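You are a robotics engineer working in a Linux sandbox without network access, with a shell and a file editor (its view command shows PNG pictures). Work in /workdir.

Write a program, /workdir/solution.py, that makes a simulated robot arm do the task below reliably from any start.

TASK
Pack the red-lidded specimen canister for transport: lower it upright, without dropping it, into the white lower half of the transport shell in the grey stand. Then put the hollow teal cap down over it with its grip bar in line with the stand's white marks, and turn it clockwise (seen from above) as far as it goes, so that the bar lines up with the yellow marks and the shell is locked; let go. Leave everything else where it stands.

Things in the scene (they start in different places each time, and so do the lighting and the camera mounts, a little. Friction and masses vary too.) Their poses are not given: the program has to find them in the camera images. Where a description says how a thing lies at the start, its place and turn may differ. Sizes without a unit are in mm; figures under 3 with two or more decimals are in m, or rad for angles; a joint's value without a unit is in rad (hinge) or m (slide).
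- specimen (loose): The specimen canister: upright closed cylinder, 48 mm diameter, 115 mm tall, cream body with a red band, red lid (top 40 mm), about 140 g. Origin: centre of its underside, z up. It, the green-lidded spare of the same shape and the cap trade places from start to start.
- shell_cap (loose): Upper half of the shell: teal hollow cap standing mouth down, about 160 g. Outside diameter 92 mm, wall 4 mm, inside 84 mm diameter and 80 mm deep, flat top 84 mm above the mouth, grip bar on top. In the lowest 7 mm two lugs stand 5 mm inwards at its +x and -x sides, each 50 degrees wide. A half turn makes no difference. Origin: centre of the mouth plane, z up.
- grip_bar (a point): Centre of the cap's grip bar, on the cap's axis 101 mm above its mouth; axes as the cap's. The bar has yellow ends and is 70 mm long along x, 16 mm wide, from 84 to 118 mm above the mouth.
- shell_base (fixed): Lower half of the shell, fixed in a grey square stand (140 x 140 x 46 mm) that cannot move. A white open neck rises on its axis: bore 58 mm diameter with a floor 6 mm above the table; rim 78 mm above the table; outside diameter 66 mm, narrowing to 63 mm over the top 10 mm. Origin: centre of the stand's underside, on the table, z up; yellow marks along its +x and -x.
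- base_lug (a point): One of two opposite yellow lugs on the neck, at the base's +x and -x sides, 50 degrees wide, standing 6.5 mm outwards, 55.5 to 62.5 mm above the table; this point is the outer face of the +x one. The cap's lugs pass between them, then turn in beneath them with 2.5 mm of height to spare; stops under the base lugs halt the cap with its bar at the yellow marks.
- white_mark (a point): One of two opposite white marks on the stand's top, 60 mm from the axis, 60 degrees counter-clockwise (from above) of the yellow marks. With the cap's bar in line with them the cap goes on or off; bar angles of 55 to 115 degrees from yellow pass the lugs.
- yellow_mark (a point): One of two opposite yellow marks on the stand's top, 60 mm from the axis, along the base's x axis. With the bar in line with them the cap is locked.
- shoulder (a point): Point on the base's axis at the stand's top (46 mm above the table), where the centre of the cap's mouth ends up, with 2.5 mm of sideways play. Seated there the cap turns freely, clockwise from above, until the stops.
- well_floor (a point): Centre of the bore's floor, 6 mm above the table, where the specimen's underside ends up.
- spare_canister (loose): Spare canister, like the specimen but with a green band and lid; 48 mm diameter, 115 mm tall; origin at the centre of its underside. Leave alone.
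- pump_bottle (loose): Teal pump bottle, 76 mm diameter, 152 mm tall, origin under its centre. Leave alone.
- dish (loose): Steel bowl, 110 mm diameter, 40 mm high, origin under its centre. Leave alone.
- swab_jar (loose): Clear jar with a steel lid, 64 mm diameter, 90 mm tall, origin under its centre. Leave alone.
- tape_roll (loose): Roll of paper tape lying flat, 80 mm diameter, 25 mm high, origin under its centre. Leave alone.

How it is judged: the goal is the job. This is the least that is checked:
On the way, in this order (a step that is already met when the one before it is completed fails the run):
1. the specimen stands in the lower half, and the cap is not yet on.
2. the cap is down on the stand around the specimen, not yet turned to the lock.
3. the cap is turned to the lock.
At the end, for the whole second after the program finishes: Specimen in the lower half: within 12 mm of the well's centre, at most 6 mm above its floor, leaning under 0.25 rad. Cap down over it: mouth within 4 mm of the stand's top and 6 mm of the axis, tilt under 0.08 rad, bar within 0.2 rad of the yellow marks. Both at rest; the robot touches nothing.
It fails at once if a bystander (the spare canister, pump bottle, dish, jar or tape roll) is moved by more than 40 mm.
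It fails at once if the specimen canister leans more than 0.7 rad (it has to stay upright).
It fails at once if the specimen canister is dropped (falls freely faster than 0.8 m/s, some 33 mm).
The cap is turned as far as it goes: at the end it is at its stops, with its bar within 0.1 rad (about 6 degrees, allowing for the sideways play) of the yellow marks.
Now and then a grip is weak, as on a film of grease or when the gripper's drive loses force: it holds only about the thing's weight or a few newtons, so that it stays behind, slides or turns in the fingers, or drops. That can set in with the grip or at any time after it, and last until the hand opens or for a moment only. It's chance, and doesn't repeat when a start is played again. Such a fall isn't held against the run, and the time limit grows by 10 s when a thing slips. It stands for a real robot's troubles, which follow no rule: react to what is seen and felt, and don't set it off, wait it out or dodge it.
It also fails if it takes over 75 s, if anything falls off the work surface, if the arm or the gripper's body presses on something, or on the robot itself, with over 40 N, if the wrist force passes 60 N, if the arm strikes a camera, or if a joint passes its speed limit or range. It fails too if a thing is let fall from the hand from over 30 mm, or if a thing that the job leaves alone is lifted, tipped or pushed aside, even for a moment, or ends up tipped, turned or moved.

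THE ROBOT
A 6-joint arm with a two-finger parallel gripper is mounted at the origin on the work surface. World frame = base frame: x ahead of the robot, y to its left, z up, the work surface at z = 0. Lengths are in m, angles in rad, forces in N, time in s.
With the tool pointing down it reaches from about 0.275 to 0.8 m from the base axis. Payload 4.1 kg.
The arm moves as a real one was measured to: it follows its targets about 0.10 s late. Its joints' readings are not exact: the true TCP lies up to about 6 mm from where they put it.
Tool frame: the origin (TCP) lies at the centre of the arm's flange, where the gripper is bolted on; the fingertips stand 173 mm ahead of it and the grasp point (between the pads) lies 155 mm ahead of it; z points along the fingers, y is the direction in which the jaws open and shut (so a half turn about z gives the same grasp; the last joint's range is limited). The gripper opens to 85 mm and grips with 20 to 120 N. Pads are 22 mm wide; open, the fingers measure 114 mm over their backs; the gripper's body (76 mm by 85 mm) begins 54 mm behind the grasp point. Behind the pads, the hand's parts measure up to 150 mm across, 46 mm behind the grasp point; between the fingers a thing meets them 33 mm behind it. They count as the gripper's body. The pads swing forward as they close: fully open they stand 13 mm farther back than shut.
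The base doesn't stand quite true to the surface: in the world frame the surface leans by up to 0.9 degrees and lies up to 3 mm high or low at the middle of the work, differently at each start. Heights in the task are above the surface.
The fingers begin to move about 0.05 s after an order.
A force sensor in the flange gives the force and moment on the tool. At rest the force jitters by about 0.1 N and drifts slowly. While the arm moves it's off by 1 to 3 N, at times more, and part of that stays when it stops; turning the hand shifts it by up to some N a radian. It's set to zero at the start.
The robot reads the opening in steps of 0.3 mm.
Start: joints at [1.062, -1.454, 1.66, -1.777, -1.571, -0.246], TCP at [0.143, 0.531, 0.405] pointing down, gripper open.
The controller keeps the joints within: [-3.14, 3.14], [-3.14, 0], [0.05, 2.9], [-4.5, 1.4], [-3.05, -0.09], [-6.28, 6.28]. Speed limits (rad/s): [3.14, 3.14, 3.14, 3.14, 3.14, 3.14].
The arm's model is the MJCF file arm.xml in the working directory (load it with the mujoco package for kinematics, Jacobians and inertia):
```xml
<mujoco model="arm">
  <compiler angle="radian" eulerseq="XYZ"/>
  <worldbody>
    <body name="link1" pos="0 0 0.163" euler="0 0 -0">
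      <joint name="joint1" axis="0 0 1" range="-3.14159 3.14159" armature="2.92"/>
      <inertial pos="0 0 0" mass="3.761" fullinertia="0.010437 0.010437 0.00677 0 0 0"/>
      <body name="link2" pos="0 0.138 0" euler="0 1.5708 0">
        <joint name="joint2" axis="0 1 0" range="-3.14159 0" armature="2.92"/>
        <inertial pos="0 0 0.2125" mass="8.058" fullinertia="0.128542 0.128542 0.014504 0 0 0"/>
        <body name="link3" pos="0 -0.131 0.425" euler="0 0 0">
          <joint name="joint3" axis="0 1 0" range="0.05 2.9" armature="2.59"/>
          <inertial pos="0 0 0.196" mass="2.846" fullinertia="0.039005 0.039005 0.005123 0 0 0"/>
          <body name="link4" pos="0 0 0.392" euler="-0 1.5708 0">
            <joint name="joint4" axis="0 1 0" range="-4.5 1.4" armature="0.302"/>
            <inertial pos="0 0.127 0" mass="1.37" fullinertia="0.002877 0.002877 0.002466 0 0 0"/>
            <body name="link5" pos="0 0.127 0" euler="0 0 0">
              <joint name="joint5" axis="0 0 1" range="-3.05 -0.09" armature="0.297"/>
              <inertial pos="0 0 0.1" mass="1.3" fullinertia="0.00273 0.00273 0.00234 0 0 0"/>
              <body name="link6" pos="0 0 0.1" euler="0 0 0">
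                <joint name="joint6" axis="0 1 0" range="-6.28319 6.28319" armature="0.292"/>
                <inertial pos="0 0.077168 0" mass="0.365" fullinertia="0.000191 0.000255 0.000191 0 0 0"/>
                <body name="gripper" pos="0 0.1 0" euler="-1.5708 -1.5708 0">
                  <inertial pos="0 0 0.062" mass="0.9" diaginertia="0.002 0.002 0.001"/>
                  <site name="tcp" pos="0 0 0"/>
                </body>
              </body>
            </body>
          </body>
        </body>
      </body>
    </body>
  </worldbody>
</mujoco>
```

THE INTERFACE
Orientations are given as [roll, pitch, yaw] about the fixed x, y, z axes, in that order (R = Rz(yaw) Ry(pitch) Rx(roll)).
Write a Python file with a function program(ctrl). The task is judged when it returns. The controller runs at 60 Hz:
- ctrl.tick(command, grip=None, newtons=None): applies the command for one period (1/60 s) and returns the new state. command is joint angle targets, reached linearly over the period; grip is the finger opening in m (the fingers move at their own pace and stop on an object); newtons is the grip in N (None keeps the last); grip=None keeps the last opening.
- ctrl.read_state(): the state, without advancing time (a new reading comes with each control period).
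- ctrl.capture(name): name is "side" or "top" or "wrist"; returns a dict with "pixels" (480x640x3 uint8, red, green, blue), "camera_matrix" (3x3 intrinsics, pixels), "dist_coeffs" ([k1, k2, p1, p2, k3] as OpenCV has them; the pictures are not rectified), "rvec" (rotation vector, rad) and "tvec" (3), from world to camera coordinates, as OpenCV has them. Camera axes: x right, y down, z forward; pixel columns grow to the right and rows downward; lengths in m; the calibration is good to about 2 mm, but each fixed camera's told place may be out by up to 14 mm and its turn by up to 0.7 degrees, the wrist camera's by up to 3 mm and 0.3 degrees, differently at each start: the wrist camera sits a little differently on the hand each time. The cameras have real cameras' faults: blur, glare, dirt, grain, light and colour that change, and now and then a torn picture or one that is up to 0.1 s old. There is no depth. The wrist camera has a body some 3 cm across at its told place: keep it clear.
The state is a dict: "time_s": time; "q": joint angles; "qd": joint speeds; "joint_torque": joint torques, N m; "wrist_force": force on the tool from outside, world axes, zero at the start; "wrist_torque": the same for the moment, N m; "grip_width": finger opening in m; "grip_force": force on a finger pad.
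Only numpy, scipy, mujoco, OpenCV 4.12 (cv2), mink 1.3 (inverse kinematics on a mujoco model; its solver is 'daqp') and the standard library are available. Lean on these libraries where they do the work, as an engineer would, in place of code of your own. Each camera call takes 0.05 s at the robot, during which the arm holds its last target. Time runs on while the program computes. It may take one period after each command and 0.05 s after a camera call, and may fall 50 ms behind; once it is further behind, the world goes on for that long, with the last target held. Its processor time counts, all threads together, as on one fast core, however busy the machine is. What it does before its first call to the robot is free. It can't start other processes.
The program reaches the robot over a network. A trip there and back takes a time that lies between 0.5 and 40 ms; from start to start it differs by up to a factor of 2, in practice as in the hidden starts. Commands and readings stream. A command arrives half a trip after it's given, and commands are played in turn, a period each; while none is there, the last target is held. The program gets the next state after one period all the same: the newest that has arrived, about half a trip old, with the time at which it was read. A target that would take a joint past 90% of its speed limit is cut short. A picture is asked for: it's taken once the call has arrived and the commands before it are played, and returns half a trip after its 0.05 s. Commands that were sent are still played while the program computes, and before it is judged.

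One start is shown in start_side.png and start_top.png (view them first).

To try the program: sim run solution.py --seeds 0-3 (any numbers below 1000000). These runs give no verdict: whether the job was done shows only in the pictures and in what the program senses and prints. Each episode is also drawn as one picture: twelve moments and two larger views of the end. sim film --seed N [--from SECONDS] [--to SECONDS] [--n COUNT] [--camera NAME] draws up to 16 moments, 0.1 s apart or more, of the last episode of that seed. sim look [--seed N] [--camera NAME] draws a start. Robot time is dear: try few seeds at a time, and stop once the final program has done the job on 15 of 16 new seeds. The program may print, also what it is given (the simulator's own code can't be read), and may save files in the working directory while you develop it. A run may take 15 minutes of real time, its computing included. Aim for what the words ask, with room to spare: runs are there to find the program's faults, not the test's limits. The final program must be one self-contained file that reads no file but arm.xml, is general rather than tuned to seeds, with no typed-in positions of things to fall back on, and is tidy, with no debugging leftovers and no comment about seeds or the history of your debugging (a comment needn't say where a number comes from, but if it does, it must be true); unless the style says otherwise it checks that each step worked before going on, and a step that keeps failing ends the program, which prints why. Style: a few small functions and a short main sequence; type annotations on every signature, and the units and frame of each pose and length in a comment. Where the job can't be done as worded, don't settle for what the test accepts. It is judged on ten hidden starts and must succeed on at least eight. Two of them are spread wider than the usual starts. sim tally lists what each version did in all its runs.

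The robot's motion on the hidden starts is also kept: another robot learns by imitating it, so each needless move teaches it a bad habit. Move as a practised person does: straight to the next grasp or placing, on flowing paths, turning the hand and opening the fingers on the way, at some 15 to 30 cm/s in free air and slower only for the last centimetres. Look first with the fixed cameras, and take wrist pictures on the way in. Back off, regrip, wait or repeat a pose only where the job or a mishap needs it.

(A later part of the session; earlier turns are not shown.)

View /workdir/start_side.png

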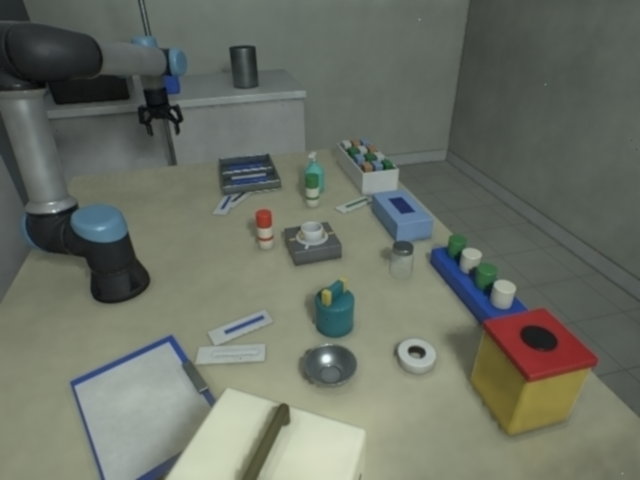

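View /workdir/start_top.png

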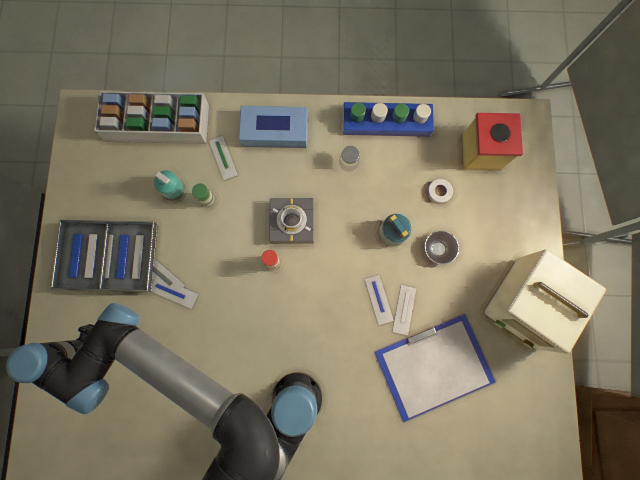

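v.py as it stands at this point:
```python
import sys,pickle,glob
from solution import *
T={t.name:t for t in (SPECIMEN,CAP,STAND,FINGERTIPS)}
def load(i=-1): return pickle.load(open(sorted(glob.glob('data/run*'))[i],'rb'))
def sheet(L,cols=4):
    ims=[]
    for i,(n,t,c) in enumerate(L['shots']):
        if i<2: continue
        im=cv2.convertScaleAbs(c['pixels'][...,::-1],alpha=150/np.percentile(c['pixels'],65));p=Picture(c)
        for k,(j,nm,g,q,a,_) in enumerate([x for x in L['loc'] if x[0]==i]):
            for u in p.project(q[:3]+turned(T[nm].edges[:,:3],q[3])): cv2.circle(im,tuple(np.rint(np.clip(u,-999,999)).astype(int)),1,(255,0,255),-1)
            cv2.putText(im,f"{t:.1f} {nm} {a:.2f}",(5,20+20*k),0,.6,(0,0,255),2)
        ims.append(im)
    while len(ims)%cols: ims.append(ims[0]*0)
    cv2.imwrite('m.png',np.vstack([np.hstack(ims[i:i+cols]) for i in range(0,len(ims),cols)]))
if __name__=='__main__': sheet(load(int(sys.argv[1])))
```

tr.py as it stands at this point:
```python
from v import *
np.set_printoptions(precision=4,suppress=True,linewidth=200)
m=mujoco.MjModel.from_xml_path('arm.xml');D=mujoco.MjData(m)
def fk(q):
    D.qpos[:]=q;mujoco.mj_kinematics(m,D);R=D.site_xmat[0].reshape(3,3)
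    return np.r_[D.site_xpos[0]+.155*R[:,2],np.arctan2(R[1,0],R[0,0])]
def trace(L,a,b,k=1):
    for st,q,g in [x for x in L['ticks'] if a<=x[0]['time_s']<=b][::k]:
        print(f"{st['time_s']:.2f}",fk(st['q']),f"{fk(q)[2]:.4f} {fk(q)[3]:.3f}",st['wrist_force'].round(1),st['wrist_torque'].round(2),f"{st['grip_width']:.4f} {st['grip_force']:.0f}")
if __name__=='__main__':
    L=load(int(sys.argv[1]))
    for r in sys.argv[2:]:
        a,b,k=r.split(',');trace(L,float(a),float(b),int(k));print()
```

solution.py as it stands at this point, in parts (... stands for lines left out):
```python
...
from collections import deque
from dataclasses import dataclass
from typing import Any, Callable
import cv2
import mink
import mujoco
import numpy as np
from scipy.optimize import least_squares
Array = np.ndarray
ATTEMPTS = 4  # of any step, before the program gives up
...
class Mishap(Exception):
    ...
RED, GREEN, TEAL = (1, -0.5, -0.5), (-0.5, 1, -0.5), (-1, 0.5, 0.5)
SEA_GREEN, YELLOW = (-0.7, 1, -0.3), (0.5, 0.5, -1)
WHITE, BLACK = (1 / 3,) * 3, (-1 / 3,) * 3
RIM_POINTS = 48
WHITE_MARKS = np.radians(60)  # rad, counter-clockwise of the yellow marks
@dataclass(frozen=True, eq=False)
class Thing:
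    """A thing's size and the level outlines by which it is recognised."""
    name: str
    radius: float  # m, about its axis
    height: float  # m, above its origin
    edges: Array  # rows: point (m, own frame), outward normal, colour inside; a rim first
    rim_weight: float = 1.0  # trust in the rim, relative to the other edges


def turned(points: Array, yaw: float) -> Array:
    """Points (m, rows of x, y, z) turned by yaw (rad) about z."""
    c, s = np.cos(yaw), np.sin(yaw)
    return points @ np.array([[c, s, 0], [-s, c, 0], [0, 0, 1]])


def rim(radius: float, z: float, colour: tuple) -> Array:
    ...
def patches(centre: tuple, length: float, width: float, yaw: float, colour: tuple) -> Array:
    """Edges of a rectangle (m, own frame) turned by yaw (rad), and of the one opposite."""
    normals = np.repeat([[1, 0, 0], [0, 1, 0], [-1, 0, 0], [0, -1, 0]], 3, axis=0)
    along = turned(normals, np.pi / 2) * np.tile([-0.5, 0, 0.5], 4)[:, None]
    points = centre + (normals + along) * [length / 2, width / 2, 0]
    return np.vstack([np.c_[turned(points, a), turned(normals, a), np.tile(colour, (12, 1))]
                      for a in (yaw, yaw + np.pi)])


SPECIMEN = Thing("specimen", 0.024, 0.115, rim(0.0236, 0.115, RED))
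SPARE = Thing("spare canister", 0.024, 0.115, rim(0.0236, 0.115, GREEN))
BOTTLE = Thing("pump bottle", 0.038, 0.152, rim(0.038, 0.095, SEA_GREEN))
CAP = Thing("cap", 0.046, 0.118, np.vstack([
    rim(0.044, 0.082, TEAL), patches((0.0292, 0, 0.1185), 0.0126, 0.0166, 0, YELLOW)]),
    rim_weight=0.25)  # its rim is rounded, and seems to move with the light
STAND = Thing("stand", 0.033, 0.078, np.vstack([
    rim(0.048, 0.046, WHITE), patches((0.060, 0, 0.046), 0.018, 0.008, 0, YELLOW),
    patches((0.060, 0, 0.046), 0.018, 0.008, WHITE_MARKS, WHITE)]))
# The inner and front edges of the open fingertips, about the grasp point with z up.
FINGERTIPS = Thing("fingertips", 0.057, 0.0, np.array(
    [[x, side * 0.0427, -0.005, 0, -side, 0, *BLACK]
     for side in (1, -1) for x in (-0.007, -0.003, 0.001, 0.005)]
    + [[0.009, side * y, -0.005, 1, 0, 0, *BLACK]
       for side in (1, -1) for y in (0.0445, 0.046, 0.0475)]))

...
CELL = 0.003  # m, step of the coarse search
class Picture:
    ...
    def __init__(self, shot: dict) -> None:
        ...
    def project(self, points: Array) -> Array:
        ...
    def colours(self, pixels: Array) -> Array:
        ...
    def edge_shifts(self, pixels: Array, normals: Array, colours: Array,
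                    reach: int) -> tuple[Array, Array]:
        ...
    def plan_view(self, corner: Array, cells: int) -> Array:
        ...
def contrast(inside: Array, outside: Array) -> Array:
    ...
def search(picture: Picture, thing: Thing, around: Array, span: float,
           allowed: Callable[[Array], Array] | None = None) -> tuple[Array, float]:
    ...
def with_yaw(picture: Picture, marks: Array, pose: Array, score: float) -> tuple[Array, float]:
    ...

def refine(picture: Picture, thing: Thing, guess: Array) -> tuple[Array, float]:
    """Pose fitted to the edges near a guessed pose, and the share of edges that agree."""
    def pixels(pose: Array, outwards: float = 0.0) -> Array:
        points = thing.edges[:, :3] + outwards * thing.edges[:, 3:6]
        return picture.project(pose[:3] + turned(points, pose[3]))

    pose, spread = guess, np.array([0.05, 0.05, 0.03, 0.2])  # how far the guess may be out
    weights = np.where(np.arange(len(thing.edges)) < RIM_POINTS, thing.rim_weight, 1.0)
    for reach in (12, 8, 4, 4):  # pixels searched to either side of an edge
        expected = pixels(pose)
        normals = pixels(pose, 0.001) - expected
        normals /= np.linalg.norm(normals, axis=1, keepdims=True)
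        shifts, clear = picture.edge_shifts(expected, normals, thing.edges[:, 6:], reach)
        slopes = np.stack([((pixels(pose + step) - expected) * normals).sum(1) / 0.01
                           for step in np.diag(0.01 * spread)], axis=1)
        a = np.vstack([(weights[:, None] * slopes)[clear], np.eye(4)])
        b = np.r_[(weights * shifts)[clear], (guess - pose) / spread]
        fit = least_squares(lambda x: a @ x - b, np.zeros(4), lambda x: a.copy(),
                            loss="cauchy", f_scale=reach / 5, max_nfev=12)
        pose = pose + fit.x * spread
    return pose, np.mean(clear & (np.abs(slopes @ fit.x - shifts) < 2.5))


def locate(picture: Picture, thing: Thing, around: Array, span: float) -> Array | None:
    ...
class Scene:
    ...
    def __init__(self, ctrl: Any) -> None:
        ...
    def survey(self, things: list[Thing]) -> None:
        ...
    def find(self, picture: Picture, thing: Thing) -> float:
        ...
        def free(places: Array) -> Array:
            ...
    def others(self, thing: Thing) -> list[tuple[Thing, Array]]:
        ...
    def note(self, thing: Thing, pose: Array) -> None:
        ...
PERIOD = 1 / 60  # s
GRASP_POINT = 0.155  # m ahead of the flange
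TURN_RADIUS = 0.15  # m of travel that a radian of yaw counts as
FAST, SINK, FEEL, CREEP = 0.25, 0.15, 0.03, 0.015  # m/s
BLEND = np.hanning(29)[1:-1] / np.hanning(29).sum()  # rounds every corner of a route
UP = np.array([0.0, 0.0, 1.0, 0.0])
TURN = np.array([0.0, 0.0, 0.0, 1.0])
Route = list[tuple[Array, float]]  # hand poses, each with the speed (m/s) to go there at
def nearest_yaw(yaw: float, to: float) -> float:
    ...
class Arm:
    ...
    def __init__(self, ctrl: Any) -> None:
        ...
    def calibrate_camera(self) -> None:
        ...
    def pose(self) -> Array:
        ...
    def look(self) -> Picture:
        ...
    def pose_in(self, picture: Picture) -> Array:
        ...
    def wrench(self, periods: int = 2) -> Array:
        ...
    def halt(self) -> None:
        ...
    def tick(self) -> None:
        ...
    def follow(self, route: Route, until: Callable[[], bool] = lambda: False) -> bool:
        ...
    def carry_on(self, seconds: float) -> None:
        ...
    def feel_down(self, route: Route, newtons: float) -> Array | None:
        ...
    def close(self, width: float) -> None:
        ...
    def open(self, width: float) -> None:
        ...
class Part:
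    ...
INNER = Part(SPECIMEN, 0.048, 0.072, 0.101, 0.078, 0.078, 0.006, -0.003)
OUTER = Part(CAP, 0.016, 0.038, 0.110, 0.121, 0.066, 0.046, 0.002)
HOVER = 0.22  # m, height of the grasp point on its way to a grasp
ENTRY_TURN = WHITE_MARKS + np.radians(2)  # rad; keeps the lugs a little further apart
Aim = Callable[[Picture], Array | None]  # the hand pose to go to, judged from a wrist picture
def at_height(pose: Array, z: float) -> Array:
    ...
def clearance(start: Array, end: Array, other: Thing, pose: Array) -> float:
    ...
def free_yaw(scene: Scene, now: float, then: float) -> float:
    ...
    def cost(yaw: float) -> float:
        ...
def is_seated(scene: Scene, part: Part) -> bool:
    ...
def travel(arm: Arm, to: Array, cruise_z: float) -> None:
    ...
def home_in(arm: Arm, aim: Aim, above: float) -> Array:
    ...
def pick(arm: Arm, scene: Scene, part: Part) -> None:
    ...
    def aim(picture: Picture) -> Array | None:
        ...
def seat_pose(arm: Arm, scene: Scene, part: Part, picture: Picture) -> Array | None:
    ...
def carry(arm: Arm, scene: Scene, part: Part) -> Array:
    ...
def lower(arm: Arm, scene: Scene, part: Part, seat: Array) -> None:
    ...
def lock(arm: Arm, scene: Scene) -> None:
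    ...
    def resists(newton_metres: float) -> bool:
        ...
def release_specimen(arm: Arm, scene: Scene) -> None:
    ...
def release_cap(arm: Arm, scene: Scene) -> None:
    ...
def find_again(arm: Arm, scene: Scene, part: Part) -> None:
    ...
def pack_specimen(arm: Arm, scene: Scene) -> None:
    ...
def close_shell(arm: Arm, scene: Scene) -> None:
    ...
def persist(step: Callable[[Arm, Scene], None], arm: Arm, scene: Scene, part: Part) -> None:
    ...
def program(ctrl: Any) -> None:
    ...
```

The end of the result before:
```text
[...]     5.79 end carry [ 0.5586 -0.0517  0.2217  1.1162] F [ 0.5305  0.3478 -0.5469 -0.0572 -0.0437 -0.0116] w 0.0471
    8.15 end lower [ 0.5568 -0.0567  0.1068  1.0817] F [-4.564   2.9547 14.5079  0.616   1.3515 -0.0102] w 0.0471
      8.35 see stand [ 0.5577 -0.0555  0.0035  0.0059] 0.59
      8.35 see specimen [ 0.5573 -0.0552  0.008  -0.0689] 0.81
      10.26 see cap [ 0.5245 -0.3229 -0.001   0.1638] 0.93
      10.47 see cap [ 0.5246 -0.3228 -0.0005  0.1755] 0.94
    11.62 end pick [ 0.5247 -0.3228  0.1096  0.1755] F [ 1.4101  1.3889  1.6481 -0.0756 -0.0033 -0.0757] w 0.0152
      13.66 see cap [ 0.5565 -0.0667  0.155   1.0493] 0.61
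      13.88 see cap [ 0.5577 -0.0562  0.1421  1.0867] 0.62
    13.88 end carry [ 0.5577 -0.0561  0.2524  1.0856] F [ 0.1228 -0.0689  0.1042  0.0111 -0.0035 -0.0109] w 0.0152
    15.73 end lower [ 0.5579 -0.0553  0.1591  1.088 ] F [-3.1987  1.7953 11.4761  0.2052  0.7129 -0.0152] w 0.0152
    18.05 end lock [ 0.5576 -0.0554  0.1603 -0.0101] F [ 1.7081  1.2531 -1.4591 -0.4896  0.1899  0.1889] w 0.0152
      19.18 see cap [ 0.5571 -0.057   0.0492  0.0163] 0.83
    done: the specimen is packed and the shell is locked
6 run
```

```bash
cd /workdir; cat > idx.py <<'E'
from v import *
n=len(glob.glob('data/run*'))
for i in range(n-int(sys.argv[1]),n):
    L=load(i);print(i,round(L['ticks'][-1][0]['time_s'],1))
E
python idx.py 6; cat > t6.py <<'E'
from v import *
from tr import trace
for i in range(6,12):
    L=load(i)
    if L['ticks'][-1][0]['time_s']>30: break
trace(L,4.95,5.6,3);print();trace(L,7.7,8.3,2);print();trace(L,9.55,9.9,3);print();trace(L,16.1,16.5,3);print();trace(L,17.6,19.6,8)
ims=[]
for j,nm,g,q,a,t in L['loc']:
    if nm=='specimen' and (7.1<t<10 or 13<t<15 or t>16):
        c=L['shots'][j][2];p=Picture(c);p0=Picture(L['shots'][0][2])
        im=cv2.convertScaleAbs(c['pixels'][...,::-1],alpha=150/np.percentile(c['pixels'],65))
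        home=np.array([0.14286509,0.53110627,0.24970654,1.30800367]);p.tvec+=p0.rotation@(L['loc'][0][3]-home)[:3]
        im=cv2.resize(im,None,fx=2,fy=2,interpolation=cv2.INTER_CUBIC)
        for z in (0,.075,.115):
            for u in p.project(q[:3]+rim(.024,z,RED)[:,:3]): cv2.circle(im,tuple(np.rint(2*u+.5).astype(int)),1,(255,0,255),-1)
        ims.append(im[200:960,400:940])
cv2.imwrite('m.png',np.hstack(ims[:2]+ims[-3:-1]))
E
python t6.py
```

View /workdir/m.png

```text
6 21.8
7 20.0
8 20.1
9 22.6
10 19.2
11 31.3
4.96 [ 0.4418 -0.2584  0.1076  0.8717] 0.1056 0.872 [ 0.2 -2.7  0.6] [0.01 0.03 0.07] 0.0719 0
5.01 [ 0.4418 -0.2584  0.1064  0.8717] 0.1055 0.872 [ 0.2 -2.1  0.7] [0.01 0.02 0.06] 0.0719 0
5.06 [ 0.4418 -0.2584  0.1058  0.8717] 0.1055 0.872 [ 0.1 -2.4  0.5] [0.   0.01 0.06] 0.0685 0
5.11 [ 0.4418 -0.2584  0.1056  0.8717] 0.1055 0.872 [-0.4 -2.5  0.5] [0.01 0.02 0.06] 0.0615 0
5.16 [ 0.4418 -0.2584  0.1055  0.8717] 0.1055 0.872 [-0.  -2.8  0.6] [0.01 0.01 0.07] 0.0541 0
5.21 [ 0.4418 -0.2585  0.1055  0.8717] 0.1055 0.872 [-0.4 -1.  17.1] [0.56 0.49 0.08] 0.0471 39
5.26 [ 0.442  -0.2586  0.1058  0.8717] 0.1055 0.872 [-0.4 -2.5  4.4] [0.01 0.04 0.07] 0.0471 42
5.31 [ 0.442  -0.2586  0.1058  0.8717] 0.1061 0.872 [ 0.3 -2.7  2.5] [-0.1  -0.09  0.07] 0.0471 42
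5.36 [ 0.4419 -0.2585  0.1059  0.8717] 0.1081 0.872 [ 0.  -2.6 -1.6] [-0.    0.02  0.07] 0.0471 41
5.41 [ 0.4417 -0.2583  0.1066  0.8717] 0.1122 0.872 [ 0.1 -3.1 -2.6] [-0.01  0.    0.07] 0.0471 41
5.46 [ 0.4416 -0.2582  0.109   0.8716] 0.1189 0.872 [ 0.6 -3.  -3.8] [-0.02  0.    0.06] 0.0471 41
5.51 [ 0.4416 -0.2582  0.1134  0.8716] 0.1281 0.872 [-0.5 -2.2 -4.1] [-0.02 -0.    0.06] 0.0471 41
5.56 [ 0.4416 -0.2582  0.1202  0.8716] 0.1392 0.872 [ 0.3 -2.9 -3.7] [-0.03  0.    0.06] 0.0471 41

7.70 [ 0.6247 -0.1097  0.1948  0.372 ] 0.1909 0.372 [-0.6 -5.6 -1.5] [0.03 0.   0.09] 0.0471 41
7.73 [ 0.6246 -0.1097  0.1933  0.372 ] 0.1898 0.372 [-1.1 -5.7 -1.1] [0.03 0.01 0.1 ] 0.0471 41
7.77 [ 0.6245 -0.1097  0.192   0.3719] 0.1888 0.372 [-1.5 -5.7 -1.9] [ 0.03 -0.    0.1 ] 0.0471 41
7.80 [ 0.6245 -0.1097  0.1908  0.3719] 0.1878 0.372 [-1.2 -5.9 -1.5] [ 0.01 -0.01  0.11] 0.0471 41
7.83 [ 0.6245 -0.1097  0.1897  0.3718] 0.1868 0.372 [-1.3 -6.  -1.6] [ 0.01 -0.    0.1 ] 0.0471 41
7.87 [ 0.6245 -0.1097  0.1886  0.3718] 0.1858 0.372 [-1.9 -6.1 -1.7] [ 0.03 -0.    0.1 ] 0.0471 41
7.90 [ 0.6245 -0.1097  0.1876  0.3718] 0.1848 0.372 [-1.6 -6.1 -1. ] [ 0.02 -0.    0.1 ] 0.0471 41
7.93 [ 0.6245 -0.1097  0.1865  0.3718] 0.1838 0.372 [-1.5 -5.7 -0.9] [ 0.03 -0.01  0.1 ] 0.0471 41
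7.97 [ 0.6245 -0.1097  0.1855  0.3718] 0.1828 0.372 [-1.2 -5.6 -1.8] [ 0.02 -0.01  0.11] 0.0471 41
8.00 [ 0.6245 -0.1097  0.1845  0.3718] 0.1818 0.372 [-1.  -5.5 -1.3] [ 0.02 -0.01  0.11] 0.0471 41
8.03 [ 0.6245 -0.1097  0.1836  0.3718] 0.1808 0.372 [-0.6 -3.8  8.3] [ 0.53 -0.05  0.1 ] 0.0471 42
8.07 [ 0.6248 -0.1096  0.1831  0.3719] 0.1833 0.372 [-1.9 -1.8 16. ] [1.2  0.44 0.05] 0.0471 43
8.10 [ 0.625  -0.1095  0.1831  0.3721] 0.1833 0.372 [-2.4 -1.8 14.4] [1.   0.58 0.05] 0.0471 43
8.18 [ 0.6248 -0.1095  0.1835  0.3721] 0.1833 0.372 [-2.6 -4.5  4.5] [0.42 0.41 0.07] 0.0471 42
8.22 [ 0.6248 -0.1095  0.1835  0.372 ] 0.1833 0.372 [-2.2 -4.3  3.8] [0.39 0.37 0.08] 0.0471 42
8.25 [ 0.6247 -0.1096  0.1836  0.372 ] 0.1834 0.372 [-2.1 -4.5  3.8] [0.37 0.34 0.08] 0.0471 42
8.28 [ 0.6247 -0.1096  0.1836  0.372 ] 0.1835 0.372 [-2.1 -4.5  3.4] [0.34 0.3  0.08] 0.0471 42

9.55 [ 0.6273 -0.1105  0.1898  0.371 ] 0.1871 0.371 [-1.2 -5.7 -1.7] [ 0.02 -0.    0.09] 0.0471 41
9.60 [ 0.6273 -0.1105  0.1883  0.3709] 0.1856 0.371 [-1.5 -5.2 -1.8] [ 0.02 -0.01  0.11] 0.0471 41
9.65 [ 0.6273 -0.1105  0.1868  0.3709] 0.1841 0.371 [-1.5 -5.8 -1.5] [ 0.03 -0.01  0.12] 0.0471 41
9.70 [ 0.6273 -0.1105  0.1853  0.3709] 0.1825 0.371 [-1.5 -5.3 -1.6] [ 0.02 -0.01  0.12] 0.0471 41
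9.75 [ 0.6274 -0.1105  0.1839  0.371 ] 0.1810 0.371 [-3.  -2.9 13.8] [0.73 0.57 0.1 ] 0.0471 43
9.80 [ 0.6277 -0.1104  0.1837  0.3711] 0.1839 0.371 [-4.6 -2.2 15.2] [0.98 1.09 0.08] 0.0471 43

16.10 [ 0.6241 -0.1104  0.1899  0.3712] 0.1868 0.371 [-0.8 -6.3 -1.5] [ 0.02 -0.01  0.09] 0.0471 41
16.15 [ 0.6241 -0.1104  0.1881  0.3712] 0.1853 0.371 [-0.8 -6.2 -1.6] [ 0.01 -0.01  0.1 ] 0.0471 41
16.20 [ 0.6241 -0.1104  0.1865  0.3712] 0.1838 0.371 [-1.1 -5.3 -1.6] [ 0.03 -0.    0.1 ] 0.0471 41
16.25 [ 0.6241 -0.1104  0.185   0.3712] 0.1823 0.371 [-1.  -6.2 -1.6] [0.02 0.   0.1 ] 0.0471 41
16.30 [ 0.6242 -0.1104  0.1836  0.3712] 0.1808 0.371 [-1.2 -2.9 12.1] [0.79 0.13 0.08] 0.0471 43
16.35 [ 0.6246 -0.1102  0.1834  0.3714] 0.1836 0.371 [-2.7 -1.9 14.2] [0.99 0.67 0.05] 0.0471 43
16.46 [ 0.6243 -0.1103  0.1838  0.3714] 0.1836 0.371 [-2.1 -4.6  3.1] [0.3  0.32 0.08] 0.0471 42

17.61 [ 0.6273 -0.1086  0.1957  0.3713] 0.1927 0.371 [-0.7 -6.3 -0.9] [ 0.   -0.01  0.1 ] 0.0471 41
17.74 [ 0.6272 -0.1086  0.1914  0.3713] 0.1884 0.371 [-1.  -6.4 -1.6] [ 0.02 -0.01  0.11] 0.0471 41
17.88 [ 0.6272 -0.1086  0.1872  0.3713] 0.1844 0.371 [-1.6 -5.9 -2.1] [ 0.01 -0.01  0.11] 0.0471 41
18.01 [ 0.6272 -0.1086  0.1832  0.3713] 0.1803 0.371 [-0.7 -5.7 -1.3] [ 0.03 -0.    0.1 ] 0.0471 41
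18.14 [ 0.6273 -0.1086  0.1787  0.3713] 0.1743 0.371 [-0.9 -5.8 -1.5] [ 0.02 -0.01  0.1 ] 0.0471 41
18.27 [ 0.6273 -0.1087  0.1717  0.3713] 0.1649 0.371 [-1.2 -5.7 -1.7] [ 0.02 -0.01  0.1 ] 0.0471 41
18.41 [ 0.6273 -0.1086  0.1619  0.3713] 0.1543 0.371 [-1.3 -4.9 -1.6] [ 0.02 -0.    0.1 ] 0.0471 41
18.54 [ 0.6272 -0.1086  0.1513  0.3713] 0.1436 0.371 [-0.3 -5.5 -1.6] [ 0.02 -0.01  0.1 ] 0.0471 41
18.68 [ 0.6272 -0.1086  0.1406  0.3713] 0.1330 0.371 [-1.3 -6.3 -1.4] [ 0.02 -0.01  0.1 ] 0.0471 41
18.81 [ 0.6272 -0.1086  0.1301  0.3713] 0.1235 0.371 [-0.9 -7.  -1.1] [ 0.02 -0.    0.1 ] 0.0471 41
18.94 [ 0.6272 -0.1086  0.1216  0.3713] 0.1181 0.371 [-1.2 -5.7 -1.5] [ 0.01 -0.01  0.1 ] 0.0471 41
19.07 [ 0.6272 -0.1086  0.1172  0.3713] 0.1157 0.371 [-1.2 -6.2 -1.7] [ 0.02 -0.    0.1 ] 0.0471 41
19.21 [ 0.6272 -0.1086  0.115   0.3713] 0.1137 0.371 [-1.1 -6.3 -1.2] [ 0.02 -0.    0.09] 0.0471 41
19.34 [ 0.6272 -0.1086  0.113   0.3713] 0.1117 0.371 [-1.5 -6.  -1.4] [ 0.02 -0.    0.1 ] 0.0471 41
19.48 [ 0.6274 -0.1087  0.1124  0.3714] 0.1123 0.371 [-2.3 -5.7  3.3] [0.03 0.23 0.11] 0.0471 42
```

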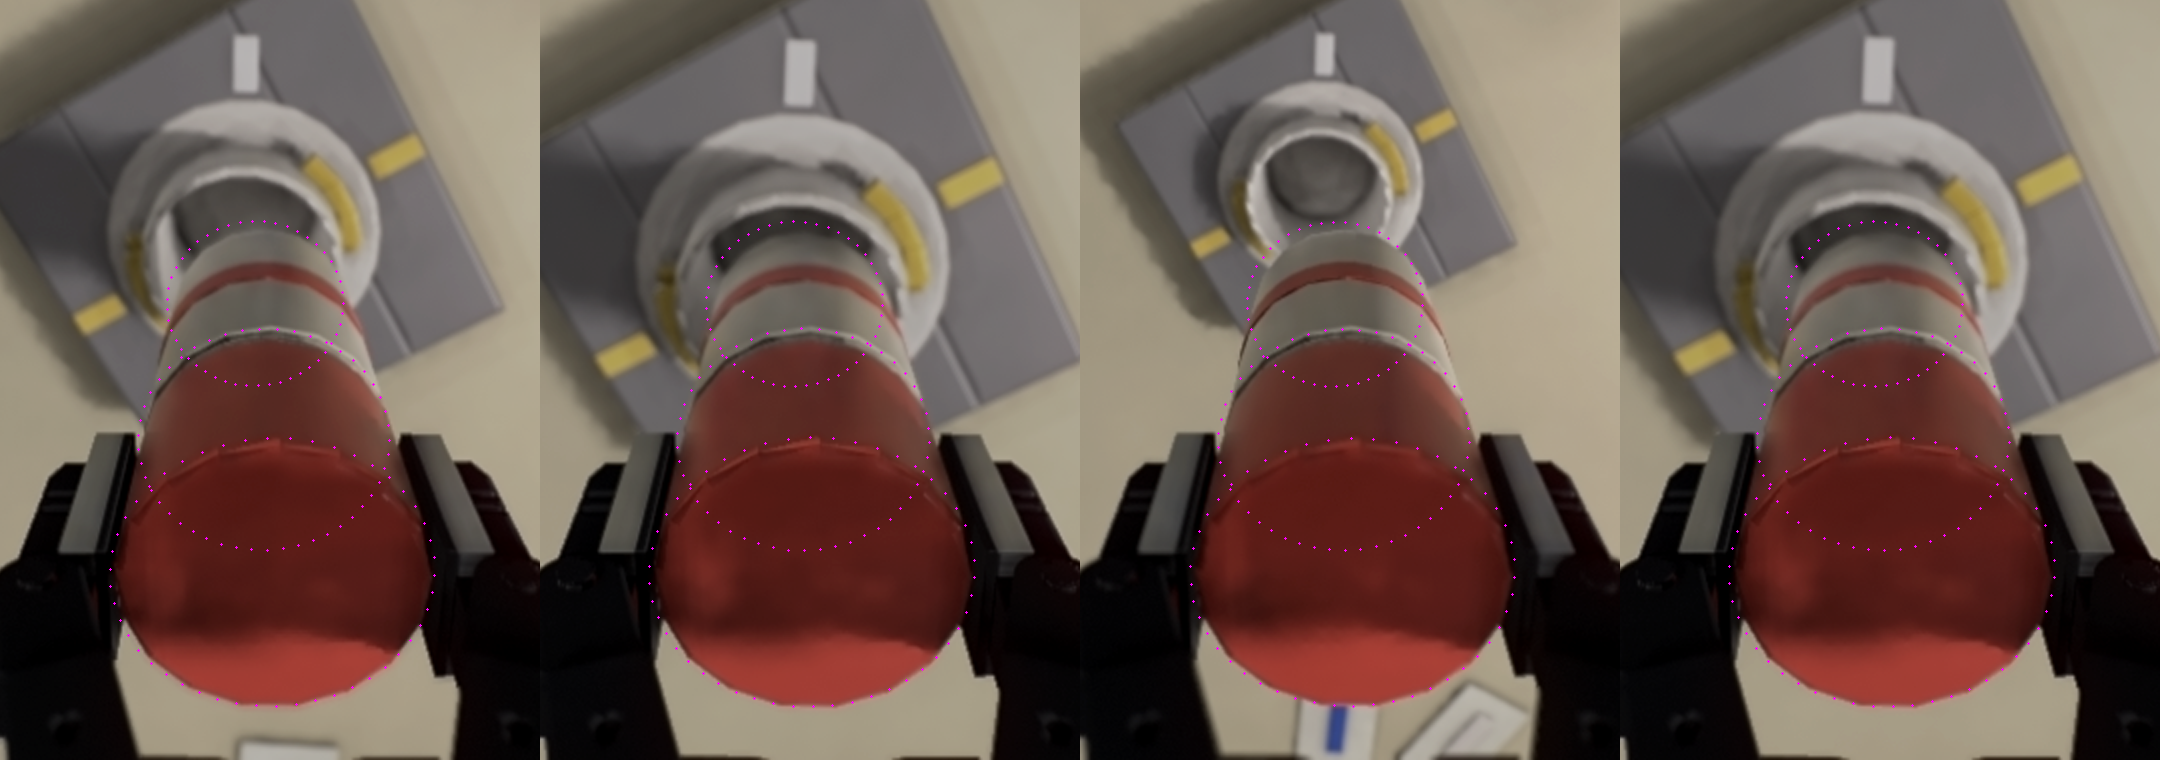

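```bash
cd /workdir; cat > t7.py <<'E'
from v import *
from tr import fk
np.set_printoptions(precision=1,suppress=True,linewidth=200)
home=np.array([0.14286509,0.53110627,0.24970654,1.30800367])
def pics(i):
    L=load(i);p0=Picture(L['shots'][0][2]);err=p0.rotation@(refine(p0,FINGERTIPS,home)[0]-home)[:3];gp=p0.rotation@home[:3]+p0.tvec+err
    for j,nm,g,q,a,t in L['loc']:
        if nm=='specimen':
            p=Picture(L['shots'][j][2]);p.tvec+=err
            st=[x for x in L['ticks'] if x[0]['time_s']<=t][-1][0];yaw=fk(st['q'])[3]
            hand=np.r_[p.rotation.T@(gp-p.tvec),yaw]
            yield t,p,refine(p,SPECIMEN,q)[0],hand,st['grip_width']<.05
if __name__=='__main__':
  for i in range(len(glob.glob('data/run*'))):
    for t,p,q,hand,held in pics(i):
        if t>11: continue
        eye=-p.rotation.T@p.tvec;a0=np.arctan2(*(eye-q[:3])[1::-1]);z=np.arange(0.005,.1,.00025)
        a=a0+np.linspace(-.2,.2,5)[:,None]
        P=q[:3]+np.stack([.024*np.cos(a)+0*z,.024*np.sin(a)+0*z,0*a+z],-1)
        r=(p.colours(p.project(P))@RED).mean(0);g=np.gradient(r);m=z<.062
        print(i,round(t,1),held,1000*np.array([z[m][g[m].argmax()],z[m][g[m].argmin()],z[~m][g[~m].argmax()]]),1000*turned((q-hand)[:3],-hand[3]) if held else '')
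E
python t7.py
```

```text
0 2.5 False [30.  44.5 78. ] 
0 2.8 False [29.3 44.8 77.5] 
0 5.9 True [32.5 45.8 79. ] [   2.2    0.  -100.4]
0 6.1 True [32.3 45.8 79. ] [   2.2    0.1 -100.4]
0 8.7 False [55.  19.  79.3] 
1 2.5 False [22.8 40.8 72.3] 
1 2.7 False [18.3 40.3 73.8] 
1 2.9 False [20.  38.  73.3] 
1 6.5 True [24.8 38.8 76. ] [ -2.4  -0.2 -98.3]
1 6.7 True [23.8 38.8 76. ] [ -2.4  -0.2 -98.1]
1 9.2 False [61.8 17.5 76.8] 
2 4.0 False [33.  45.5 80.3] 
2 4.2 False [31.3 46.8 78. ] 
2 7.3 True [33.8 46.5 80. ] [  4.3   0.2 -97.5]
2 7.5 True [34.3 47.  80.3] [  4.6   0.3 -97.2]
2 10.0 False [54.3 41.8 78.8] 
3 2.5 False [22.  40.  73.8] 
3 2.7 False [24.3 39.8 75.8] 
3 6.7 True [27.8 41.  77.8] [   2.    -0.4 -100.4]
3 6.9 True [28.5 42.  78.5] [  2.4  -0.2 -99.9]
3 9.5 False [61.8 50.  78. ] 
4 3.9 False [32.3 47.8 80.5] 
4 4.1 False [26.  47.8 77.5] 
4 7.2 True [34.  46.3 80. ] [  4.2   0.2 -97.8]
4 7.5 True [35.  48.  80.8] [  4.6   0.3 -97.4]
4 9.9 False [53.5 42.8 78.8] 
5 2.3 False [22.3 40.3 74.8] 
5 2.5 False [22.8 38.5 75.8] 
5 6.5 True [27.8 41.3 77.8] [   2.    -0.4 -100.3]
5 6.8 True [28.5 42.  78. ] [   2.3   -0.3 -100. ]
5 9.4 False [61.5 50.  77.8] 
6 4.0 False [29.5 45.8 78.3] 
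6 4.2 False [26.5 48.3 75.8] 
6 7.3 True [33.8 47.  80. ] [  2.5   0.2 -98. ]
6 7.5 True [33.  46.  79.8] [  2.1   0.1 -98.3]
6 10.0 False [54.5 42.5 78.5] 
7 2.3 False [24. 47. 76.] 
7 2.5 False [25.  45.5 76.8] 
7 2.8 False [28.  47.  76.8] 
7 6.6 True [30.8 44.  79.3] [  0.4  -0.  -99.7]
7 6.8 True [30.8 43.3 79. ] [  0.4  -0.1 -99.7]
7 9.4 False [52.8 17.8 79. ] 
8 2.4 False [23.5 49.5 77.3] 
8 2.6 False [23.3 43.8 76. ] 
8 2.8 False [25.5 44.  78.8] 
8 6.7 True [30.5 42.3 78.5] [  0.5  -0.3 -99.5]
8 7.0 True [31.  43.5 79. ] [  1.   -0.2 -99. ]
8 9.5 False [55.5 26.3 80.8] 
9 4.3 False [35.5 49.  80.8] 
9 4.5 False [35.  48.8 79.3] 
9 8.2 True [38.  49.8 82. ] [   0.8    0.2 -101.5]
9 8.4 True [38.3 49.8 82. ] [   0.8    0.2 -101.4]
9 9.2 True [41.3 52.8 83. ] [   1.3    0.3 -100.9]
10 2.2 False [24.3 40.8 75.8] 
10 2.4 False [22.5 40.  73.8] 
10 5.6 True [26.5 40.8 77.8] [  1.2  -0.1 -99. ]
10 5.8 True [27. 41. 78.] [  1.3  -0.1 -98.9]
10 8.3 False [60.5 15.  78.5] 
11 3.8 False [33.3 48.3 80. ] 
11 4.0 False [33.3 50.5 78.3] 
11 7.0 True [34.5 47.  80.3] [  1.4   0.2 -99.7]
11 7.2 True [34.8 47.3 80.5] [  1.7   0.3 -99.4]
11 8.1 True [37.5 48.5 81. ] [  1.8   0.4 -99.2]
11 9.8 True [37.  48.5 80.5] [  1.8   0.3 -99.3]
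```

```bash
cd /workdir; python - <<'E'
s=open('solution.py').read()
s=s.replace("    rim_weight: float = 1.0  # trust in the rim, relative to the other edges\n","    rim_weight: float = 1.0  # trust in the rim, relative to the other edges\n    spread: tuple = (0.05, 0.05, 0.03, 0.2)  # m and rad that a fit may stray from its guess\n")
s=s.replace("pose, spread = guess, np.array([0.05, 0.05, 0.03, 0.2])  # how far the guess may be out","pose, spread = guess, np.array(thing.spread)")
s=s.replace('SPECIMEN = Thing("specimen", 0.024, 0.115, rim(0.0236','SPECIMEN = Thing("specimen", 0.024, 0.115, rim(0.0238').replace("rim(0.0236","rim(0.0238")
s=s.replace('''# The inner and front''','''# Both edges of the specimen's red band on its +x side; too little to give its height or yaw.
BAND = Thing("band", 0.024, 0.115, np.array(
    [[0.024 * np.cos(a), 0.024 * np.sin(a), 0.036 + 0.0063 * side, 0, 0, side, *RED]
     for side in (1, -1) for a in np.linspace(-1.1, 1.1, 15)]), spread=(0.05, 0.05, 1e-4, 1e-3))
# The inner and front''')
open('solution.py','w').write(s)
E
cat > t8.py <<'E'
from t7 import *
ims=[]
for i in range(len(glob.glob('data/run*'))):
    for t,p,q,hand,held in pics(i):
        if not held: continue
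        b,a=refine(p,BAND,np.r_[q[:3],hand[3]]);L=load(i)
        s=refine(p,STAND,[x for x in L['loc'] if x[1]=='stand'][1][3])[0]
        print(i,round(t,1),1000*turned((q-hand)[:3],-hand[3]),1000*turned((b-hand)[:3],-hand[3]),round(a,2),1000*(b-s)[:3])
        if (i,round(t,1)) in((9,9.2),(11,8.1),(11,9.8)):
            im=np.clip(p.rgb[...,::-1]*150,0,255).astype('u1');S=4
            im=cv2.resize(im,None,fx=S,fy=S,interpolation=cv2.INTER_CUBIC)
            for pts,col in((b[:3]+rim(.024,0,RED)[:,:3],(255,0,255)),(s[:3]+rim(.029,.078,RED)[:,:3],(0,255,0)),(b[:3]+turned(BAND.edges[:,:3],b[3]),(255,255,0))):
                for u in p.project(pts): cv2.circle(im,tuple(np.rint(S*u+1.5).astype(int)),2,col,-1)
            ims.append(im[650:1400,950:1650])
cv2.imwrite('m.png',np.hstack(ims))
E
python t8.py
```

View /workdir/m.png

```text
0 5.9 [   1.5   -0.  -101.2] [   1.8  -33.9 -101.2] 0.07 [ 24.   20.3 117.8]
0 6.1 [   1.4    0.1 -101.4] [  -2.8  -23.2 -101.4] 0.03 [ 20.2   6.1 102.6]
1 6.5 [ -3.2  -0.2 -99.3] [ -3.   13.6 -99.3] 0.1 [ -2.5  24.8 139.5]
1 6.7 [ -2.8  -0.2 -98.9] [ -3.   19.5 -98.9] 0.1 [ -5.8  17.8 122.9]
2 7.3 [  3.6   0.1 -98.4] [  0.5  10.1 -98.4] 0.1 [ -9.7  -3.9 135. ]
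2 7.5 [  3.9   0.2 -98.1] [ -0.9   6.1 -98.1] 0.1 [ -3.8  -0.1 118.1]
3 6.7 [   1.2   -0.5 -101.3] [   1.2   -0.5 -101.3] 0.0 [ -4.7  13.1 136.7]
3 6.9 [   1.7   -0.3 -100.9] [  10.8  -44.  -100.9] 0.03 [ 14.5 -38.  120.9]
4 7.2 [  3.4   0.1 -98.7] [  1.5  15.7 -98.7] 0.1 [-10.    1.9 134.9]
4 7.5 [  3.9   0.3 -98.3] [  5.3  26.7 -98.3] 0.1 [ -2.   21.4 118.1]
5 6.5 [   1.3   -0.5 -101.2] [  -3.6   -5.6 -101.2] 0.07 [ -8.3   7.1 136.9]
5 6.8 [   1.6   -0.3 -100.9] [   3.3   -9.2 -100.9] 0.07 [ -0.   -5.5 120.9]
6 7.3 [  1.7   0.1 -99. ] [ -0.9  14.6 -99. ] 0.1 [-10.6   1.3 135.1]
6 7.5 [  1.4  -0.1 -99.3] [  1.6  18.1 -99.3] 0.17 [ -2.3  13.4 117.5]
7 6.6 [  -0.3   -0.1 -100.6] [   0.9  -13.5 -100.6] 0.1 [ 17.4   9.9 133.7]
7 6.8 [  -0.2   -0.1 -100.5] [   1.5  -18.1 -100.5] 0.27 [ 22.9  -2.1 118.3]
8 6.7 [  -0.2   -0.3 -100.4] [  -0.1   14.6 -100.4] 0.1 [  3.8  15.6 131.1]
8 7.0 [  0.3  -0.3 -99.9] [ -3.8  11.1 -99.9] 0.1 [  3.7  -0.6 114.9]
9 8.2 [   0.1    0.1 -102.4] [  -2.7   12.6 -102.4] 0.4 [ -6.7   4.7 139.4]
9 8.4 [   0.1    0.2 -102.3] [  -2.8    6.4 -102.3] 0.13 [ -2.8   8.3 123. ]
9 9.2 [   0.5    0.3 -101.8] [  -3.3   21.  -101.8] 0.27 [-9.7 18.3 78. ]
10 5.6 [  0.6  -0.2 -99.9] [  1.7   9.6 -99.9] 0.1 [-11.9  19.7 135.3]
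10 5.8 [  0.6  -0.1 -99.9] [  1.4  11.8 -99.9] 0.2 [ -8.8  10.2 119. ]
11 7.0 [   1.     0.3 -100.4] [  -1.    17.5 -100.4] 0.13 [-14.7   7.1 133.6]
11 7.2 [   1.     0.2 -100.4] [  -2.2   18.2 -100.4] 0.13 [ -7.4  13.7 118.4]
11 8.1 [   1.2    0.4 -100. ] [  -1.1   29.5 -100. ] 0.07 [-12.9  26.2  77. ]
11 9.8 [   1.1    0.3 -100.2] [  -1.2   30.2 -100.2] 0.2 [-10.6  25.8  77.7]
11 11.5 [   0.7    0.2 -100.5] [  -4.     9.7 -100.5] 0.1 [-2.9  5.4 78. ]
11 13.1 [   0.8    0.3 -100.4] [  -0.6    7.5 -100.4] 0.23 [ 4.2  4.1 78.4]
11 14.9 [   0.9    0.2 -100.5] [  -0.4   10.4 -100.5] 0.2 [  1.2   8.5 223.9]
11 15.1 [   1.     0.2 -100.3] [  -0.1   12.3 -100.3] 0.2 [ -3.5  12.2 215.4]
11 16.4 [   1.     0.3 -100.2] [  -0.3   27.6 -100.2] 0.1 [-11.8  24.   77.3]
```

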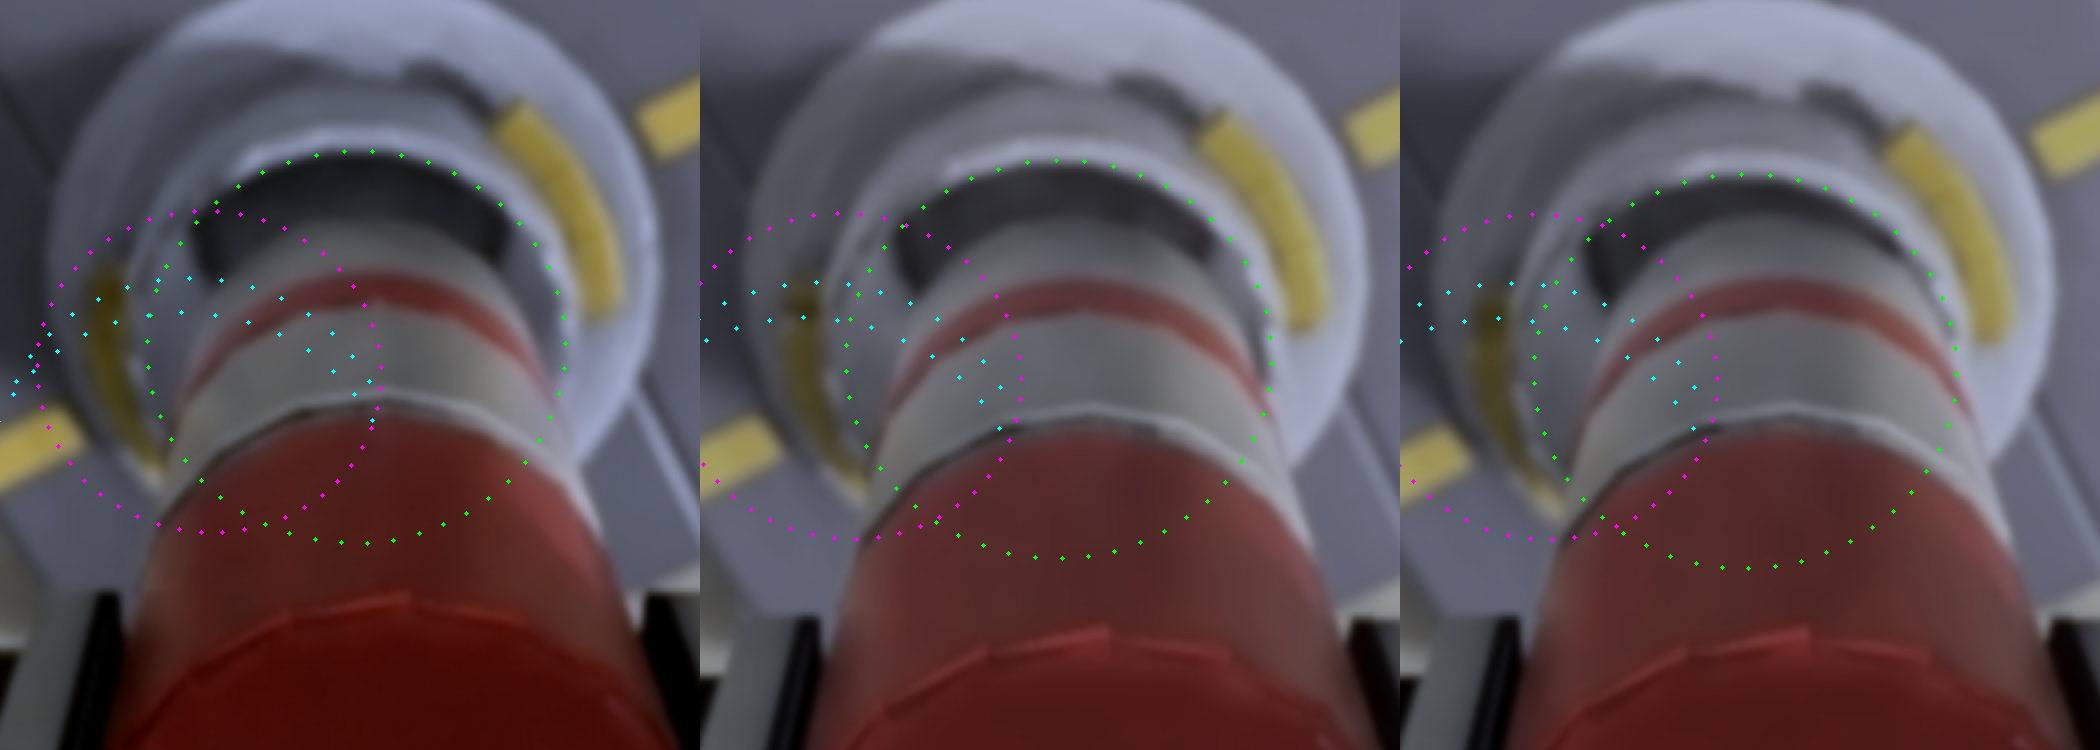

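```bash
cd /workdir; python - <<'E'
s=open('solution.py').read()
a=s.index('BAND = ');b=s.index('# The inner and front')
s=s[:a]+'''BAND = Thing("band", 0.024, 0.115, np.array(
    [[0.024 * np.cos(a), 0.024 * np.sin(a), z, side * np.cos(a), side * np.sin(a), 0, *RED]
     for side, z in ((1, 0.030), (-1, 0.0425)) for a in np.linspace(-1, 1, 15)]),
    spread=(0.05, 0.05, 1e-4, 1e-3))
'''+s[b:]
open('solution.py','w').write(s)
E
python t8.py
```

View /workdir/m.png

```text
0 5.9 [   1.5   -0.  -101.2] [   1.1    0.4 -101.2] 1.0 [ -8.6   9.5 117.8]
0 6.1 [   1.4    0.1 -101.4] [   1.1    0.5 -101.4] 1.0 [ -3.6   2.6 102.6]
1 6.5 [ -3.2  -0.2 -99.3] [ -1.2  -0.1 -99.3] 1.0 [  7.7  15.5 139.5]
1 6.7 [ -2.8  -0.2 -98.9] [ -1.1  -0.1 -98.9] 1.0 [  8.3   4.1 122.9]
2 7.3 [  3.6   0.1 -98.4] [  2.9  -0.8 -98.4] 1.0 [ -4.9 -14.  135. ]
2 7.5 [  3.9   0.2 -98.1] [  3.   -0.8 -98.1] 1.0 [  1.4  -6.1 118.1]
3 6.7 [   1.2   -0.5 -101.3] [   2.4    0.1 -101.3] 1.0 [ -3.7  13.9 136.7]
3 6.9 [   1.7   -0.3 -100.9] [   2.5    0.  -100.9] 1.0 [ -2.8   3.3 120.9]
4 7.2 [  3.4   0.1 -98.7] [  2.7  -0.8 -98.7] 1.0 [ -5.  -13.9 134.9]
4 7.5 [  3.9   0.3 -98.3] [  2.9  -0.8 -98.3] 1.0 [  1.4  -6.  118.1]
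5 6.5 [   1.3   -0.5 -101.2] [   2.3    0.  -101.2] 1.0 [ -3.7  13.9 136.9]
5 6.8 [   1.6   -0.3 -100.9] [   2.5   -0.  -100.9] 1.0 [ -2.8   3.3 120.9]
6 7.3 [  1.7   0.1 -99. ] [  0.9  -0.7 -99. ] 1.0 [ -5.2 -13.  135.1]
6 7.5 [  1.4  -0.1 -99.3] [  0.8  -0.6 -99.3] 1.0 [  0.8  -5.1 117.5]
7 6.6 [  -0.3   -0.1 -100.6] [  -0.2   -0.  -100.6] 1.0 [  4.1  12.2 133.7]
7 6.8 [  -0.2   -0.1 -100.5] [  -0.2   -0.1 -100.5] 1.0 [  5.    0.6 118.3]
8 6.7 [  -0.2   -0.3 -100.4] [   0.3   -0.8 -100.4] 1.0 [ 17.8   9.1 131.1]
8 7.0 [  0.3  -0.3 -99.9] [  0.5  -0.9 -99.9] 1.0 [ 16.4  -2.  114.9]
9 8.2 [   0.1    0.1 -102.4] [  -2.1   -0.2 -102.4] 1.0 [ -1.6  -7.  139.4]
9 8.4 [   0.1    0.2 -102.3] [  -2.1   -0.2 -102.3] 1.0 [  0.1   2.3 123. ]
9 9.2 [   0.5    0.3 -101.8] [  -2.5   -0.2 -101.8] 0.97 [-2.1 -1.4 78. ]
10 5.6 [  0.6  -0.2 -99.9] [  1.8  -0.4 -99.9] 1.0 [ -2.8  15.5 135.3]
10 5.8 [  0.6  -0.1 -99.9] [  1.8  -0.4 -99.9] 1.0 [  2.4   5.3 119. ]
11 7.0 [   1.     0.3 -100.4] [  -0.2   -0.8 -100.4] 1.0 [ -7.2  -9.6 133.6]
11 7.2 [   1.     0.2 -100.4] [  -0.3   -0.8 -100.3] 1.0 [  1.   -3.5 118.4]
11 8.1 [   1.2    0.4 -100. ] [  -0.6   -0.8 -100. ] 1.0 [-1.4 -1.9 77. ]
11 9.8 [   1.1    0.3 -100.2] [  -0.5   -0.8 -100.2] 1.0 [ 1.3 -2.8 77.7]
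11 11.5 [   0.7    0.2 -100.5] [  -0.5   -0.8 -100.5] 1.0 [ 4.2 -3.1 78. ]
11 13.1 [   0.8    0.3 -100.4] [  -0.4   -0.8 -100.4] 1.0 [ 7.4 -3.5 78.4]
11 14.9 [   0.9    0.2 -100.5] [  -0.2   -0.9 -100.5] 1.0 [  5.4  -2.  223.9]
11 15.1 [   1.     0.2 -100.3] [  -0.2   -0.9 -100.3] 1.0 [  1.2  -0.1 215.4]
11 16.4 [   1.     0.3 -100.2] [  -0.6   -0.8 -100.2] 1.0 [-1.9 -2.5 77.3]
```

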